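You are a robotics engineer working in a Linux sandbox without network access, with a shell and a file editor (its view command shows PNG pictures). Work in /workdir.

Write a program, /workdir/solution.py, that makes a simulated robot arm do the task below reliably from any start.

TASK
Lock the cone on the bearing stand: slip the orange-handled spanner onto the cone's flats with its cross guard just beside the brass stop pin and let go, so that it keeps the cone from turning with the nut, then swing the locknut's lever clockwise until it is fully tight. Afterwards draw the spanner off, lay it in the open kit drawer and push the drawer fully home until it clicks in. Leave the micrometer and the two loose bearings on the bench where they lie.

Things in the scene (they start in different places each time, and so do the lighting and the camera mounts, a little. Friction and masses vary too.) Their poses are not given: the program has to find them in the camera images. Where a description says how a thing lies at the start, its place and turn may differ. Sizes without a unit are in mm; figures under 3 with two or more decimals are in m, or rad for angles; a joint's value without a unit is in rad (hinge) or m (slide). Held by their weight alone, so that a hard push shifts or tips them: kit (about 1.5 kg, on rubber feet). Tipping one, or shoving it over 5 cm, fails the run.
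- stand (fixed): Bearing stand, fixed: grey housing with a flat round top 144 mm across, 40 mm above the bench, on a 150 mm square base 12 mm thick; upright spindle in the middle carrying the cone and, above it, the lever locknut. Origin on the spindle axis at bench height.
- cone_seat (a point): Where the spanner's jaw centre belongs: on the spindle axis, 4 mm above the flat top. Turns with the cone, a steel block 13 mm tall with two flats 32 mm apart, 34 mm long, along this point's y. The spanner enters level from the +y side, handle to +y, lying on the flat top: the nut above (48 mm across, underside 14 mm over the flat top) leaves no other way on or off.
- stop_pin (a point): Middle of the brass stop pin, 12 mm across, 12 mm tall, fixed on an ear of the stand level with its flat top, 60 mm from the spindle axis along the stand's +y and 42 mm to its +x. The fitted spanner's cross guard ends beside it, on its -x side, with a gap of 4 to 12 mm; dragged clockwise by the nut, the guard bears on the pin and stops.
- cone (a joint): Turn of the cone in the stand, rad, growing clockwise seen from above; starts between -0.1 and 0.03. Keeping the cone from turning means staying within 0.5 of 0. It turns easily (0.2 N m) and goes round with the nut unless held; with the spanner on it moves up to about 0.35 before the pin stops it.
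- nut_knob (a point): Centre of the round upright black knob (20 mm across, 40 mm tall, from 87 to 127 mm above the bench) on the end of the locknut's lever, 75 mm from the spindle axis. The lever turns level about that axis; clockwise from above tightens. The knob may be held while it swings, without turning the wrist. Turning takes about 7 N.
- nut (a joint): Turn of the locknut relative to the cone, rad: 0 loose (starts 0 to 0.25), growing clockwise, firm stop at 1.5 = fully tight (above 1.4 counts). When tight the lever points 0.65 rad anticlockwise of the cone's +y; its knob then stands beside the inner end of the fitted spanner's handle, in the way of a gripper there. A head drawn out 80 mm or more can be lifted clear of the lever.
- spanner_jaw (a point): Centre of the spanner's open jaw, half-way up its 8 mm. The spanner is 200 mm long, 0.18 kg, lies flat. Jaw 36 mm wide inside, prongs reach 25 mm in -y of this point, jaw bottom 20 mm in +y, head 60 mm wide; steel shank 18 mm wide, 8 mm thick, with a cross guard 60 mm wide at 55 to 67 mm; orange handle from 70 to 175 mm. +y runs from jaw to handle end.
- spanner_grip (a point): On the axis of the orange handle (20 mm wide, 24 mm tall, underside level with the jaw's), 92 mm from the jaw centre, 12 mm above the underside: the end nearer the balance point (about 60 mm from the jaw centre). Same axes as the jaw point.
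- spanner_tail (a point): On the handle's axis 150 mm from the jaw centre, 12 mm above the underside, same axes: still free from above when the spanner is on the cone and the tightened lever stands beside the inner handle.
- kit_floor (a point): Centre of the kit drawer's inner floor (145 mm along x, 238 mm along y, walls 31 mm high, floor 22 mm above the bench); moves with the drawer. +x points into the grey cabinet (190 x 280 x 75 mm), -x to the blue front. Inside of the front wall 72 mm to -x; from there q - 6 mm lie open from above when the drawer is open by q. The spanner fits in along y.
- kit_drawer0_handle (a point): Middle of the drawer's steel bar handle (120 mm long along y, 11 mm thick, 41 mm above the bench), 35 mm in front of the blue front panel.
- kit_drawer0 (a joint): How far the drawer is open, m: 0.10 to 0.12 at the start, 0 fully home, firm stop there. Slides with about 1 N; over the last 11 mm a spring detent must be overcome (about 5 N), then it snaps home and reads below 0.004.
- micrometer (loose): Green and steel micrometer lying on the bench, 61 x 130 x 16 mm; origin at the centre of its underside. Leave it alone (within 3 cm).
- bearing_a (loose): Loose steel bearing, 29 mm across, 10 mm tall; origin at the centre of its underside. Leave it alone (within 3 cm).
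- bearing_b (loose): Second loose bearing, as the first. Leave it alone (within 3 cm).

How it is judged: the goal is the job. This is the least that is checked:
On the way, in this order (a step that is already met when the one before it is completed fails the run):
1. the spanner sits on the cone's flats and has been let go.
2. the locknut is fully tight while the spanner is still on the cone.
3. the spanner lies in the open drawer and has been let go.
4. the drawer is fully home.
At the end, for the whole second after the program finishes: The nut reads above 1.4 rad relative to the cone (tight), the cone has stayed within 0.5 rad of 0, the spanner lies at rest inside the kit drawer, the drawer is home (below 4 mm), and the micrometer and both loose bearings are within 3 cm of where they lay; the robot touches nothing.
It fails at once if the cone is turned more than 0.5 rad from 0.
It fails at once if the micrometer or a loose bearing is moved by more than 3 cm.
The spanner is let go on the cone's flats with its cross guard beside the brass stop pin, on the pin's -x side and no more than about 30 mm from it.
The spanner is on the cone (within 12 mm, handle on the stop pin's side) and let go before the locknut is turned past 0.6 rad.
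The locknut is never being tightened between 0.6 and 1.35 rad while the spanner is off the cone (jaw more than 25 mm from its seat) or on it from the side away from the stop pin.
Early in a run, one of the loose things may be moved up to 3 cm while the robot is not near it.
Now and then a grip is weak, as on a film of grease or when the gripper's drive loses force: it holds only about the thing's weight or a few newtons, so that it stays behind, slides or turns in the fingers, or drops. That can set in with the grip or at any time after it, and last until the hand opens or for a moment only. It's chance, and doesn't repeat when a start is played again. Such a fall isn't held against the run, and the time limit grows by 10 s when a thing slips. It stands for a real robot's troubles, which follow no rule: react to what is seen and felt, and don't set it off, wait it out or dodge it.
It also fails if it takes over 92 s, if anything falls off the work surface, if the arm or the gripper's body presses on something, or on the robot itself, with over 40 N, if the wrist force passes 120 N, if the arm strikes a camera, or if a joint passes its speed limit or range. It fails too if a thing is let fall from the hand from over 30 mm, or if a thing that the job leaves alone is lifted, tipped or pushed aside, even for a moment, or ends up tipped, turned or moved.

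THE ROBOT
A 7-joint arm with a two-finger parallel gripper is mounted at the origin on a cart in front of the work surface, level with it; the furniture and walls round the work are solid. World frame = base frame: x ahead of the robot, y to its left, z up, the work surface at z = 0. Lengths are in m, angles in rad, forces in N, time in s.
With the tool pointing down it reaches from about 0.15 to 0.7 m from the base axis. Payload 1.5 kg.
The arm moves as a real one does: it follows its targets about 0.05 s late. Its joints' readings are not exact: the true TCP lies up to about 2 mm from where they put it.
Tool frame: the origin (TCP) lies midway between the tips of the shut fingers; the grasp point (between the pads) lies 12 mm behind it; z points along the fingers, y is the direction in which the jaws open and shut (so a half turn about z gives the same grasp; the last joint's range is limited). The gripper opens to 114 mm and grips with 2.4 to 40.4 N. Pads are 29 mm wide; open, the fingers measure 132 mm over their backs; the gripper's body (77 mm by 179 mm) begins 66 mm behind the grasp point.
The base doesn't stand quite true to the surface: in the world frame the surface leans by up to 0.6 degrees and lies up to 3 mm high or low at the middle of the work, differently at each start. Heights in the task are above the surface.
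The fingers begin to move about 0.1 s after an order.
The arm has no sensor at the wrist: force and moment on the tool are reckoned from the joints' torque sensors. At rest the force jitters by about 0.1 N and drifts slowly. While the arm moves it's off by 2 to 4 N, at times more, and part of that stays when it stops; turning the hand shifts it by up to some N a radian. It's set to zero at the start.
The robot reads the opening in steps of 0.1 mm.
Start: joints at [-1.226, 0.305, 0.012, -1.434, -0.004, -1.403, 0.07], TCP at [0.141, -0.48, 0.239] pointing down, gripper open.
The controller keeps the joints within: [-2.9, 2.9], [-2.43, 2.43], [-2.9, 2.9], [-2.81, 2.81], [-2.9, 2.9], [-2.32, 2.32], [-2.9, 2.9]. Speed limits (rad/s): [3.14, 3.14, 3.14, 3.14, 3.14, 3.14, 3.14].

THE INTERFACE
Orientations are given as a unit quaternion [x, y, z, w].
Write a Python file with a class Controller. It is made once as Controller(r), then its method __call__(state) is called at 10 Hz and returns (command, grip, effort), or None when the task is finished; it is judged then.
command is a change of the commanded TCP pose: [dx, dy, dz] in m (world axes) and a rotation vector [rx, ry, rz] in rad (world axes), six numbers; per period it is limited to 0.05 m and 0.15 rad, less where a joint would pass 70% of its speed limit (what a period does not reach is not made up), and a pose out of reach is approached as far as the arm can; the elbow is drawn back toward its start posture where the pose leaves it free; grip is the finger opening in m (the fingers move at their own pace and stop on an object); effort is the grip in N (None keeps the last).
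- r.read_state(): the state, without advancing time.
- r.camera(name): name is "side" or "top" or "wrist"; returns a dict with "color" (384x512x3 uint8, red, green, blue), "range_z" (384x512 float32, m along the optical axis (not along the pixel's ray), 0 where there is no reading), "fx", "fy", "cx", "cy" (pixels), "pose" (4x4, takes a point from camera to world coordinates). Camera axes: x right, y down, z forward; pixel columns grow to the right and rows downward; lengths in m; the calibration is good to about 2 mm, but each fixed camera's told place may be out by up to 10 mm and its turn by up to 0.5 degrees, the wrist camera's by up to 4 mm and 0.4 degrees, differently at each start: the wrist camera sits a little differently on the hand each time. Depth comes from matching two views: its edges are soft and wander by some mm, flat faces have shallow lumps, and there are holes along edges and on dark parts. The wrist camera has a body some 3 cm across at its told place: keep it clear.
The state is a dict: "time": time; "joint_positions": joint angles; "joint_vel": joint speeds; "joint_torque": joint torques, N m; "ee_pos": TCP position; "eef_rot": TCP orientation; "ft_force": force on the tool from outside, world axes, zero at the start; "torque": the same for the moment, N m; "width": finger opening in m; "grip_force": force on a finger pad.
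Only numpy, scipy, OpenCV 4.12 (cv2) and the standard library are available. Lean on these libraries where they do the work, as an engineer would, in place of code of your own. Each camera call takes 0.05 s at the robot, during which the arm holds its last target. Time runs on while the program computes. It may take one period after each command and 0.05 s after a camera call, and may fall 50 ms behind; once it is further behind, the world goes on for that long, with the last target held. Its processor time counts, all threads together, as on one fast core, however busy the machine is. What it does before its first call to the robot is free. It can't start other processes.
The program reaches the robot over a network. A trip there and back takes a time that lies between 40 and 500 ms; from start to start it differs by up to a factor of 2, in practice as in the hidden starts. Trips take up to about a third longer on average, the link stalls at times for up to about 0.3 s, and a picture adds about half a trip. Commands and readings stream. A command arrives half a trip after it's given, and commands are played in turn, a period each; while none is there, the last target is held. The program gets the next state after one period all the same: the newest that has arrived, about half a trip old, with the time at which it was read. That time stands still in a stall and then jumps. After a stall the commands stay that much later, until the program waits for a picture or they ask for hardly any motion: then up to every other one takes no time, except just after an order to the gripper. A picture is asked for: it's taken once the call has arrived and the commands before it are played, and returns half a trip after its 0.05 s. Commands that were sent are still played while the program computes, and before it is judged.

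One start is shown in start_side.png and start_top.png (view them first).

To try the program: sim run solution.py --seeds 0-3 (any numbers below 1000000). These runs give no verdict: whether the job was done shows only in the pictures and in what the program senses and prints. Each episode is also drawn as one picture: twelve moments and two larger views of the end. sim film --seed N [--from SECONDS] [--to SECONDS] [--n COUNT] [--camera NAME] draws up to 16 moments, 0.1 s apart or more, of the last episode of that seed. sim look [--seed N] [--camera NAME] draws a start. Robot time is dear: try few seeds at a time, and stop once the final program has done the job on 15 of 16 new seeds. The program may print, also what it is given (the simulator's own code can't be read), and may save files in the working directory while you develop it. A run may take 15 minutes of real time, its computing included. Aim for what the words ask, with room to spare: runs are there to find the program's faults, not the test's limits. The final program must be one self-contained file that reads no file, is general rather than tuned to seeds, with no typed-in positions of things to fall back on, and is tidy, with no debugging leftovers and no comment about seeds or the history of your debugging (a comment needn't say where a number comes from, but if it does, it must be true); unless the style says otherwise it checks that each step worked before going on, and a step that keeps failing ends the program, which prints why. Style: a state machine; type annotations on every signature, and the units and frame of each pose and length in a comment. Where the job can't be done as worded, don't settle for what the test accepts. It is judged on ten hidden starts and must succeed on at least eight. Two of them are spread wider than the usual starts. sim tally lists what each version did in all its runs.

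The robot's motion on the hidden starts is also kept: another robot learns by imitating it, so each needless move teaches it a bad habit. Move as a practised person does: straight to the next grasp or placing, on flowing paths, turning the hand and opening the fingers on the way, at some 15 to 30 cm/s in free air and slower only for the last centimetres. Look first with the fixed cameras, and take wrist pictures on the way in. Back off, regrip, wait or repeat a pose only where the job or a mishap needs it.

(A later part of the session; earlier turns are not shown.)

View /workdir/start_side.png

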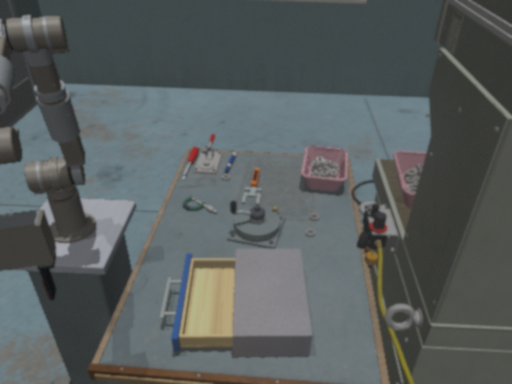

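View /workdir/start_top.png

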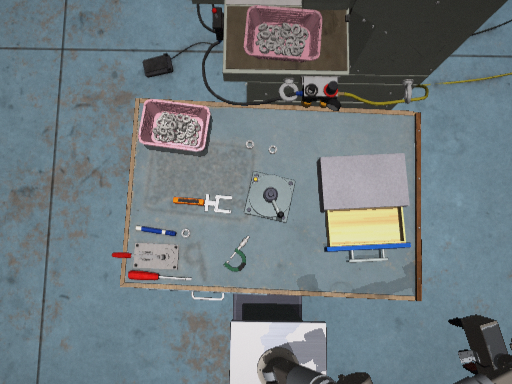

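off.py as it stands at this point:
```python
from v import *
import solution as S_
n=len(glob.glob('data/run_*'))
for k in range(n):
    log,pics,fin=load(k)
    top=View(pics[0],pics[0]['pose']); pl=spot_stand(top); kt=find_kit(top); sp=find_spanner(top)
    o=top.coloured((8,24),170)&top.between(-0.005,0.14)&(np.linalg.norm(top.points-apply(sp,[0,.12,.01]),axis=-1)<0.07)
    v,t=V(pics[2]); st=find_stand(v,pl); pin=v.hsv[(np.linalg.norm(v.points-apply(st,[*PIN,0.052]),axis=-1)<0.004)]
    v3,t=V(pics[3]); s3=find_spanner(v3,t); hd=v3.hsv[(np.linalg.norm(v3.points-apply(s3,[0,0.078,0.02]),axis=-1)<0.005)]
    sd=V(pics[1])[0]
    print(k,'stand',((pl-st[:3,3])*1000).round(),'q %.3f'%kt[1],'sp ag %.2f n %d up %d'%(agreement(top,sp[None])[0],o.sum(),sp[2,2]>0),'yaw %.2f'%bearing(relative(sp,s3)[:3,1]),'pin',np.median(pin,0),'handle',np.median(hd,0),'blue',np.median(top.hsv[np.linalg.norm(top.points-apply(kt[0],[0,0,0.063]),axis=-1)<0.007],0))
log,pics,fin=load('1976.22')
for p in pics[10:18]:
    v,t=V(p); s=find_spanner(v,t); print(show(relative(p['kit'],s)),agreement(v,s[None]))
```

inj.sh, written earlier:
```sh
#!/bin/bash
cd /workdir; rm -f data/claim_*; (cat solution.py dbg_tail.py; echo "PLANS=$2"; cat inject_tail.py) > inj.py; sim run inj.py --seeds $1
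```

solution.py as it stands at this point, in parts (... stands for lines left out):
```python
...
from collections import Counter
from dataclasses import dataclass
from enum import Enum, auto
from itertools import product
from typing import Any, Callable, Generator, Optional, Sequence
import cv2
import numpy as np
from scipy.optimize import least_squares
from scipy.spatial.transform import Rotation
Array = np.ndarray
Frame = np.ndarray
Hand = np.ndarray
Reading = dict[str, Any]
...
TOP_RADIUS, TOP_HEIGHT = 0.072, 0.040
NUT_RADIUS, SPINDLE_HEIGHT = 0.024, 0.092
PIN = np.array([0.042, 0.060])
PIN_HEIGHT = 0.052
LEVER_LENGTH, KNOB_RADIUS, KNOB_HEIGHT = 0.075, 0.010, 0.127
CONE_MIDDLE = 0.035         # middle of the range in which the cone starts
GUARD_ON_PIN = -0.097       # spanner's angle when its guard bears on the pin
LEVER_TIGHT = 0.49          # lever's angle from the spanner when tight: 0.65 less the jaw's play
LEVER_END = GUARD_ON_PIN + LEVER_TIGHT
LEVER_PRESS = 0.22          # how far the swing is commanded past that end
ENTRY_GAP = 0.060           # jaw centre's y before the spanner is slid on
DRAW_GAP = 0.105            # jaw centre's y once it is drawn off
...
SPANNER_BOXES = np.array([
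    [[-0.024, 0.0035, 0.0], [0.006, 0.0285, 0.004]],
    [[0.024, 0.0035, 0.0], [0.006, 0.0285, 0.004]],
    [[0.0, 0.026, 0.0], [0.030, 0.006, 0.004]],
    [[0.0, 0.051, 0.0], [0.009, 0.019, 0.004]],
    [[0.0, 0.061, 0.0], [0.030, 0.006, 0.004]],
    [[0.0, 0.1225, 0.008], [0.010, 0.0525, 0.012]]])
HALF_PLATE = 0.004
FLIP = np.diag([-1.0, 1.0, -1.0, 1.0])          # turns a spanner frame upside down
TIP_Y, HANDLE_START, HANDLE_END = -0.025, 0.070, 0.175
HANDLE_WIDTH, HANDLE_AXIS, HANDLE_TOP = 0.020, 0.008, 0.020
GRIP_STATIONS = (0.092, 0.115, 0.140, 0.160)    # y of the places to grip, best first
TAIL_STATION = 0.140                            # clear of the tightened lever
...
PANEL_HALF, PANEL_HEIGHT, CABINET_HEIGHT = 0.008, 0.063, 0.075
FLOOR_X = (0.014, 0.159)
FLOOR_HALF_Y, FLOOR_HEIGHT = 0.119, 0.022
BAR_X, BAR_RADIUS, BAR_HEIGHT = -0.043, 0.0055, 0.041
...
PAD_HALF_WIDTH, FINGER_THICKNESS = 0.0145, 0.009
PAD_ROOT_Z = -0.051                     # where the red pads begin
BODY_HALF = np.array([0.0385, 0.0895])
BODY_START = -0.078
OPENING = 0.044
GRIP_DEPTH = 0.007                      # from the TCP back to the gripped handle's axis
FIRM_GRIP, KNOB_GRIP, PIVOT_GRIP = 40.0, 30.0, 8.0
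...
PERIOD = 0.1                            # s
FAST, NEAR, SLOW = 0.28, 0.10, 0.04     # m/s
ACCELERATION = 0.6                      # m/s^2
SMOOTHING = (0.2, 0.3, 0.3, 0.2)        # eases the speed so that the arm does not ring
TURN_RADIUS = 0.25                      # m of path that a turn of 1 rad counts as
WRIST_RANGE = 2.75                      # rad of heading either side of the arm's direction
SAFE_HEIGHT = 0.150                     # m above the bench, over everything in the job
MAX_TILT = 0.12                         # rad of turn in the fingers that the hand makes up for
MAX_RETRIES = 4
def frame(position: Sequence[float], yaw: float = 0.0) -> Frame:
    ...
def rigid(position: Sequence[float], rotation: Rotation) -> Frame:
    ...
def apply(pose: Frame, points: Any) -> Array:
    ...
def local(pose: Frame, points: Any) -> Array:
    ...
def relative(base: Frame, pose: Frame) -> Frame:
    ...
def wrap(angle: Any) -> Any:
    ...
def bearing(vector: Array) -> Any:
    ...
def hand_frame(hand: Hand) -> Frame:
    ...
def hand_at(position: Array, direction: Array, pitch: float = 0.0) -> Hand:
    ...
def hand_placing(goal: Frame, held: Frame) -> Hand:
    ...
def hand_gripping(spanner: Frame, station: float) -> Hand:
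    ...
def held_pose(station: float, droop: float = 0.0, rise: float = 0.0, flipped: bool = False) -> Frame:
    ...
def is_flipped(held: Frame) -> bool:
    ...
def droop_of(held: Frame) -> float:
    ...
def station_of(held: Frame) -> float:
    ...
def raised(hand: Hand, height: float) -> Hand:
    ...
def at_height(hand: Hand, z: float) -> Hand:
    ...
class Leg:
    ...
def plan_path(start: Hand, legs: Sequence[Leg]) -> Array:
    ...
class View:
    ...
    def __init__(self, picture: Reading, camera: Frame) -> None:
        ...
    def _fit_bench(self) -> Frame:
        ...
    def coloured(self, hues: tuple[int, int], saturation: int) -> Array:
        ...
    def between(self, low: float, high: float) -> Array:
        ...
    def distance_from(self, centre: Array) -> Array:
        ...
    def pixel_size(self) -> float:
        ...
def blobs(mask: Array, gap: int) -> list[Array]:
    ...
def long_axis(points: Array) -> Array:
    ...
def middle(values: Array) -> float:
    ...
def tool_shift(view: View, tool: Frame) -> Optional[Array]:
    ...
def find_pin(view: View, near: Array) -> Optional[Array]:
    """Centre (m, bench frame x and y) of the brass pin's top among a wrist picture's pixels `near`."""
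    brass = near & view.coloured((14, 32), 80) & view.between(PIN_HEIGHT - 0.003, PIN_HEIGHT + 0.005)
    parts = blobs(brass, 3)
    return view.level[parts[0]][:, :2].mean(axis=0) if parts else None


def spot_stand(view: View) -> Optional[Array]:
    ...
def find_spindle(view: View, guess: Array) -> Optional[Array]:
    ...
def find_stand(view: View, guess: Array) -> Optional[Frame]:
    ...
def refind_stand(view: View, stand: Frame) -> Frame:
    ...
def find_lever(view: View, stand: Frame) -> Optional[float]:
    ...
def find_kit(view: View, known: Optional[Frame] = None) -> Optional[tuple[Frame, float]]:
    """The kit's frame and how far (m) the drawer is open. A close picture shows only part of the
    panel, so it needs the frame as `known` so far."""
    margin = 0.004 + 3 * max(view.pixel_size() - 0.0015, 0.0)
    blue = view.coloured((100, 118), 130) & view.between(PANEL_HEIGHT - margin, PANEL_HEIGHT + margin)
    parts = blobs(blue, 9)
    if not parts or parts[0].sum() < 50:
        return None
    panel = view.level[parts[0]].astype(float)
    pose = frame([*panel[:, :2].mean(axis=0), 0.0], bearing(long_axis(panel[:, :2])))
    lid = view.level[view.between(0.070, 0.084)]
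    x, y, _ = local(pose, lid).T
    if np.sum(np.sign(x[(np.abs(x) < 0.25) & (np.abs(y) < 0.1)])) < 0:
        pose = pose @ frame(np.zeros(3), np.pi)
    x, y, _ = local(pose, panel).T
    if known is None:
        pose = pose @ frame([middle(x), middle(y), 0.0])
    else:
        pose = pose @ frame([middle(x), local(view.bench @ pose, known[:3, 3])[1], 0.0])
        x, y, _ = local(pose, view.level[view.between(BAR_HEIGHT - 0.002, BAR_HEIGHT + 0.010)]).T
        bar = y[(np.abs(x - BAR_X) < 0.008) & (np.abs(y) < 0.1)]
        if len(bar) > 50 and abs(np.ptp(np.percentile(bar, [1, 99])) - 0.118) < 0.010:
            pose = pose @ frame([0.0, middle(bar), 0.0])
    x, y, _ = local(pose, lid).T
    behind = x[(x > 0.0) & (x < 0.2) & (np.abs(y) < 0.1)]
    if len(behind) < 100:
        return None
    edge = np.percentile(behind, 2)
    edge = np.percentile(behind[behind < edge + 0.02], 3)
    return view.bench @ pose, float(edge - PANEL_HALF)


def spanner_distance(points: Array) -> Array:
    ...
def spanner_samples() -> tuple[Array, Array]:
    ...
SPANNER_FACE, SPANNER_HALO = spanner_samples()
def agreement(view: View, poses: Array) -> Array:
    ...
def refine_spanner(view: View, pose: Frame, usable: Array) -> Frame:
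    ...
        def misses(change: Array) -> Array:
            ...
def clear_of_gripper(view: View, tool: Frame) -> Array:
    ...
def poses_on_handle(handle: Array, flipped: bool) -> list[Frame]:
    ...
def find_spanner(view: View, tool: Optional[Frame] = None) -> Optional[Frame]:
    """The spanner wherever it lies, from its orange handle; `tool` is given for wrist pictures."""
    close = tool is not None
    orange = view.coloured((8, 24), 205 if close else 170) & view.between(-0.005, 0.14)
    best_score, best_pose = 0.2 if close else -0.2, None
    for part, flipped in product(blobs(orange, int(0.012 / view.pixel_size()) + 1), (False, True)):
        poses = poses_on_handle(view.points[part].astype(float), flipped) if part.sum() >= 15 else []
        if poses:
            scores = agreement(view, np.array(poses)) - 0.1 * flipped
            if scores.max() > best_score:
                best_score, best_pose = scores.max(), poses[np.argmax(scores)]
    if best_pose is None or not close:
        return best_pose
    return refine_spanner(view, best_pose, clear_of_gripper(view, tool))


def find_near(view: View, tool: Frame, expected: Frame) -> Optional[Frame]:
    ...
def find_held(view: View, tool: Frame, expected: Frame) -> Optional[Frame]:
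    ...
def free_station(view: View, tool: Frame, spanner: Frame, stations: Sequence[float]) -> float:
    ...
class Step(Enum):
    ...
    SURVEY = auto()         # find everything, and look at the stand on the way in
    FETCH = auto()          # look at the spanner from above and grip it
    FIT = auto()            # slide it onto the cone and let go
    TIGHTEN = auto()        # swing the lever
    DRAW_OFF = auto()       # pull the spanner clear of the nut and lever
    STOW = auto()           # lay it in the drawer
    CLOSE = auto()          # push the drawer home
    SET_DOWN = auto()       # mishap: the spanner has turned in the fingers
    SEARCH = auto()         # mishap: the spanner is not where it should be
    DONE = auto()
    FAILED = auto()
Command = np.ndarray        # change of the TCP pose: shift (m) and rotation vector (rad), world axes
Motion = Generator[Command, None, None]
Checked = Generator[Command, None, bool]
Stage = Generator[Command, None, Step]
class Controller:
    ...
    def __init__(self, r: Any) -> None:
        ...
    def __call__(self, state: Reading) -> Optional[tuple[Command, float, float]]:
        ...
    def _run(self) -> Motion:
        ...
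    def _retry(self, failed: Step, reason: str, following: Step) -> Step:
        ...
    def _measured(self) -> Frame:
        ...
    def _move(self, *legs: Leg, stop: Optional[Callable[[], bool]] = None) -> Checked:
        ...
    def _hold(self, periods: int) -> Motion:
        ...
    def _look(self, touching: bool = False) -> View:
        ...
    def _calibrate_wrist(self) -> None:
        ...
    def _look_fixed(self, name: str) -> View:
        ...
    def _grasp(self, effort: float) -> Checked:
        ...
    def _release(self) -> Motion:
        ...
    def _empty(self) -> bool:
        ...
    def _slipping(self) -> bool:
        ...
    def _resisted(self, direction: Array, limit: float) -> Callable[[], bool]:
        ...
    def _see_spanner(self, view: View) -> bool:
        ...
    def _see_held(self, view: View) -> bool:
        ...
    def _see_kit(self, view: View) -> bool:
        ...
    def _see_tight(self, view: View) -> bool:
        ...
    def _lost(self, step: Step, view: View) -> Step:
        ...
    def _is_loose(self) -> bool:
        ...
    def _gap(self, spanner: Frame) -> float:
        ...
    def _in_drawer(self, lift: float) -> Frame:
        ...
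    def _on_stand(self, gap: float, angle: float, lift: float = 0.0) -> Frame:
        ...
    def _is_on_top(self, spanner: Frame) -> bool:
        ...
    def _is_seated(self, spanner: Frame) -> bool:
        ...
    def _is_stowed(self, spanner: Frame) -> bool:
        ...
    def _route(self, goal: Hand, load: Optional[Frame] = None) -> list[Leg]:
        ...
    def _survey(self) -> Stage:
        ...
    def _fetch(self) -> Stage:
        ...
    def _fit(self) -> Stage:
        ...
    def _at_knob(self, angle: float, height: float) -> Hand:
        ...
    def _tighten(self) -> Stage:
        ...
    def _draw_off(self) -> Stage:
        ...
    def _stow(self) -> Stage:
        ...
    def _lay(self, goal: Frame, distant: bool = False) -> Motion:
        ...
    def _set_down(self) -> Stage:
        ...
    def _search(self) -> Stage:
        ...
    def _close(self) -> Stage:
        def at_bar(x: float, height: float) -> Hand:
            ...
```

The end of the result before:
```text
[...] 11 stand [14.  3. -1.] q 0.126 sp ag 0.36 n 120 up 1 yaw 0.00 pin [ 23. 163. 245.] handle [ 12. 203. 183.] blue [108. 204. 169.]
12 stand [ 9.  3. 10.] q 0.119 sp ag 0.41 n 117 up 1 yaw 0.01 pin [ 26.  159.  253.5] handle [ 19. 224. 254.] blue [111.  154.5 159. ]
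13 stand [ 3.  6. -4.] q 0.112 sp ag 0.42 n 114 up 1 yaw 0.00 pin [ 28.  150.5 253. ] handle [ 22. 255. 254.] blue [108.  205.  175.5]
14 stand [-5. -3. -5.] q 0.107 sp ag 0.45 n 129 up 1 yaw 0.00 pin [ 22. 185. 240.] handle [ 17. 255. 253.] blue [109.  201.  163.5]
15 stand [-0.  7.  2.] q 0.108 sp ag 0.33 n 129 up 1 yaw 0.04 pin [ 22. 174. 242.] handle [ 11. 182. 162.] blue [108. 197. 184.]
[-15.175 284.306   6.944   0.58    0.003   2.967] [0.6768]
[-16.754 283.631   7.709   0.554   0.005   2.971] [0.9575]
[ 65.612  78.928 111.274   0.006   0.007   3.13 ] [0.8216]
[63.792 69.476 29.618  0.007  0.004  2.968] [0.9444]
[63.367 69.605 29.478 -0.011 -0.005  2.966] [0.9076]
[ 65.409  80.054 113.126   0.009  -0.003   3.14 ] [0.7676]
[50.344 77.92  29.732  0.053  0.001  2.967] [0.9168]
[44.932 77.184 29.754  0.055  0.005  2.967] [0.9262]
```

```bash
cd /workdir; python - <<'E'
s=open('solution.py').read()
def rep(a,b):
    global s
    assert s.count(a)==1,a
    s=s.replace(a,b)
rep("""    orange = view.coloured((8, 24), 205 if close else 170) & view.between(-0.005, 0.14)
    best_score, best_pose = 0.2 if close else -0.2, None
    for part, flipped in product(blobs(orange, int(0.012 / view.pixel_size()) + 1), (False, True)):
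        poses = poses_on_handle(view.points[part].astype(float), flipped) if part.sum() >= 15 else []
        if poses:
            scores = agreement(view, np.array(poses)) - 0.1 * flipped
            if scores.max() > best_score:
                best_score, best_pose = scores.max(), poses[np.argmax(scores)]
""","""    best_score, best_pose = 0.2 if close else 0.0, None
    for saturation in (205, 165, 135):      # glare pales the handle; wood is paler still
        orange = view.coloured((7, 31), saturation) & view.between(-0.005, 0.14)
        for part, flipped in product(blobs(orange, int(0.012 / view.pixel_size()) + 1), (False, True)):
            poses = poses_on_handle(view.points[part].astype(float), flipped) if part.sum() >= 15 else []
            if poses:
                scores = agreement(view, np.array(poses)) - 0.1 * flipped
                if scores.max() > best_score:
                    best_score, best_pose = scores.max(), poses[np.argmax(scores)]
        if best_score > (0.5 if close else 0.25):
            break
""")
rep("view.coloured((14, 32), 80)","view.coloured((12, 36), 70)")
rep("view.coloured((100, 118), 130)","view.coloured((98, 120), 110)")
rep("""    if known is None:
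        pose""","""    if np.ptp(y) < 0.1:
        return None
    if known is None:
        pose""")
open('solution.py','w').write(s)
E
OMP_NUM_THREADS=1 python off.py | cut -c1-70; ./inj.sh 15-18 "[(3,3.2,99,'grease'),(3,4.0,0.4,'grease'),(3,3.7,99,'drop'),(3,4.6,99,'drive')]"
```

```text
0 stand [6. 4. 9.] q 0.117 sp ag 0.35 n 136 up 1 yaw 0.01 pin [ 23. 17
1 stand [6. 4. 9.] q 0.117 sp ag 0.35 n 136 up 1 yaw 0.01 pin [ 22. 17
2 stand [-7.  7.  0.] q 0.108 sp ag 0.42 n 143 up 1 yaw 0.01 pin [ 20.
3 stand [11.  1. 10.] q 0.112 sp ag 0.44 n 139 up 1 yaw 0.00 pin [ 25.
4 stand [  1. -12.  -0.] q 0.120 sp ag 0.29 n 108 up 1 yaw -0.00 pin [
5 stand [ -8.   1. -10.] q 0.123 sp ag 0.46 n 131 up 1 yaw 0.03 pin [ 
6 stand [-1. -3. -3.] q 0.122 sp ag 0.43 n 117 up 1 yaw 0.00 pin [ 30.
7 stand [ 2. -5.  3.] q 0.123 sp ag 0.47 n 80 up 1 yaw -0.00 pin [ 21.
8 stand [ 7. -4. -6.] q 0.115 sp ag 0.44 n 121 up 1 yaw 0.01 pin [ 21.
9 stand [-2.  3. -1.] q 0.119 sp ag 0.34 n 95 up 1 yaw 0.04 pin [ 23. 
10 stand [ 0. -7.  4.] q 0.121 sp ag 0.27 n 105 up 1 yaw -0.00 pin [ 2
11 stand [14.  3. -1.] q 0.125 sp ag 0.37 n 120 up 1 yaw -0.01 pin [ 2
12 stand [ 9.  3. 10.] q 0.119 sp ag 0.41 n 117 up 1 yaw -0.03 pin [ 2
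13 stand [ 3.  6. -4.] q 0.111 sp ag 0.43 n 114 up 1 yaw 0.00 pin [ 28
14 stand [-5. -3. -5.] q 0.107 sp ag 0.40 n 129 up 1 yaw -0.00 pin [ 2
15 stand [-0.  7.  2.] q 0.108 sp ag 0.32 n 129 up 1 yaw 0.03 pin [ 22
[-15.175 284.306   6.944   0.58    0.003   2.967] [0.6768]
[-16.754 283.631   7.709   0.554   0.005   2.971] [0.9575]
[ 65.612  78.928 111.274   0.006   0.007   3.13 ] [0.8216]
[63.792 69.476 29.618  0.007  0.004  2.968] [0.9444]
[63.367 69.605 29.478 -0.011 -0.005  2.966] [0.9076]
[ 64.594  79.934 113.168   0.019  -0.002   3.141] [0.7666]
[50.344 77.92  29.732  0.053  0.001  2.967] [0.9168]
[44.932 77.184 29.754  0.055  0.005  2.967] [0.9262]
seed 15: ran (36.99 s, 0.27 s of it while the program computed)
  peaks (forces smoothed over 0.04 s; joint_speed as a share of its limit): {'wrist_N': 14.57, 'joint_speed': 0.4}
  printed:
    PLAN (3, 4.0, 0.4, 'grease')
      0.0 s  SURVEY
      3.9 s  FETCH
      7.7 s  FIT
     11.9 s  TIGHTEN
     20.2 s  FETCH
     23.1 s  DRAW_OFF
     25.1 s  STOW
     31.2 s  CLOSE
     35.7 s  DONE
    saved run_1799222290.18.pkl shift [-0.0003  0.0034  0.0026] drawer -0.0007 lever 0.395
seed 16: ran (48.62 s, 0.52 s of it while the program computed)
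  peaks (forces smoothed over 0.04 s; joint_speed as a share of its limit): {'wrist_N': 43.44, 'joint_speed': 0.63}
  printed:
    PLAN (3, 3.7, 99, 'drop')
      0.0 s  SURVEY
      3.6 s  FETCH
      7.1 s  FIT
    FIT: the spanner is slipping in the fingers.
      7.8 s  SET_DOWN
      9.4 s  FETCH
     12.5 s  FIT
     16.6 s  TIGHTEN
     25.0 s  FETCH
     27.9 s  DRAW_OFF
     29.8 s  STOW
    STOW: the spanner slipped out of the fingers.
     32.6 s  FETCH
     36.2 s  STOW
    STOW: the spanner is not seen lying in the drawer.
     41.0 s  FETCH
     44.0 s  STOW
    STOW: the drawer is not seen.
     46.0 s  STOW
    STOW: the drawer is not seen.
     46.6 s  STOW
    Giving up, STOW keeps failing: the drawer is not seen.
     47.2 s  FAILED
    saved run_1799222309.40.pkl shift [-0.  0.  0.] drawer 0.0336 lever 0.380
seed 17: ran (43.26 s, 0.22 s of it while the program computed)
  peaks (forces smoothed over 0.04 s; joint_speed as a share of its limit): {'wrist_N': 16.21, 'joint_speed': 0.44}
  printed:
    PLAN (3, 3.2, 99, 'grease')
      0.0 s  SURVEY
      3.9 s  FETCH
      7.3 s  FIT
     11.2 s  TIGHTEN
     19.4 s  FETCH
     22.4 s  DRAW_OFF
     24.3 s  STOW
    STOW: the spanner slipped out of the fingers.
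     26.3 s  SEARCH
     27.5 s  FETCH
     31.2 s  STOW
     37.5 s  CLOSE
     41.9 s  DONE
    saved run_1799222289.38.pkl shift [-0.0026  0.0005  0.0026] drawer -0.0006 lever 0.404
seed 18: ran (44.74 s, 0.57 s of it while the program computed)
  peaks (forces smoothed over 0.04 s; joint_speed as a share of its limit): {'wrist_N': 14.11, 'joint_speed': 0.4}
  printed:
    PLAN (3, 4.6, 99, 'drive')
      0.0 s  SURVEY
      4.4 s  FETCH
      7.7 s  FIT
     11.8 s  TIGHTEN
     19.9 s  FETCH
     22.9 s  DRAW_OFF
     24.7 s  STOW
    STOW: the grip gave way.
     27.7 s  STOW
    STOW: the spanner slipped out of the fingers.
     29.7 s  SEARCH
     30.4 s  FETCH
     34.1 s  STOW
     39.0 s  CLOSE
     43.4 s  DONE
    saved run_1799222302.23.pkl shift [ 0.0022 -0.0007  0.0021] drawer -0.0006 lever 0.410
seed 15 drawn, picture: /workdir/pics/film_22_15.png
seed 16 drawn, picture: /workdir/pics/film_22_16.png
seed 17 drawn, picture: /workdir/pics/film_22_17.png
seed 18 drawn, picture: /workdir/pics/film_22_18.png
4 run
```

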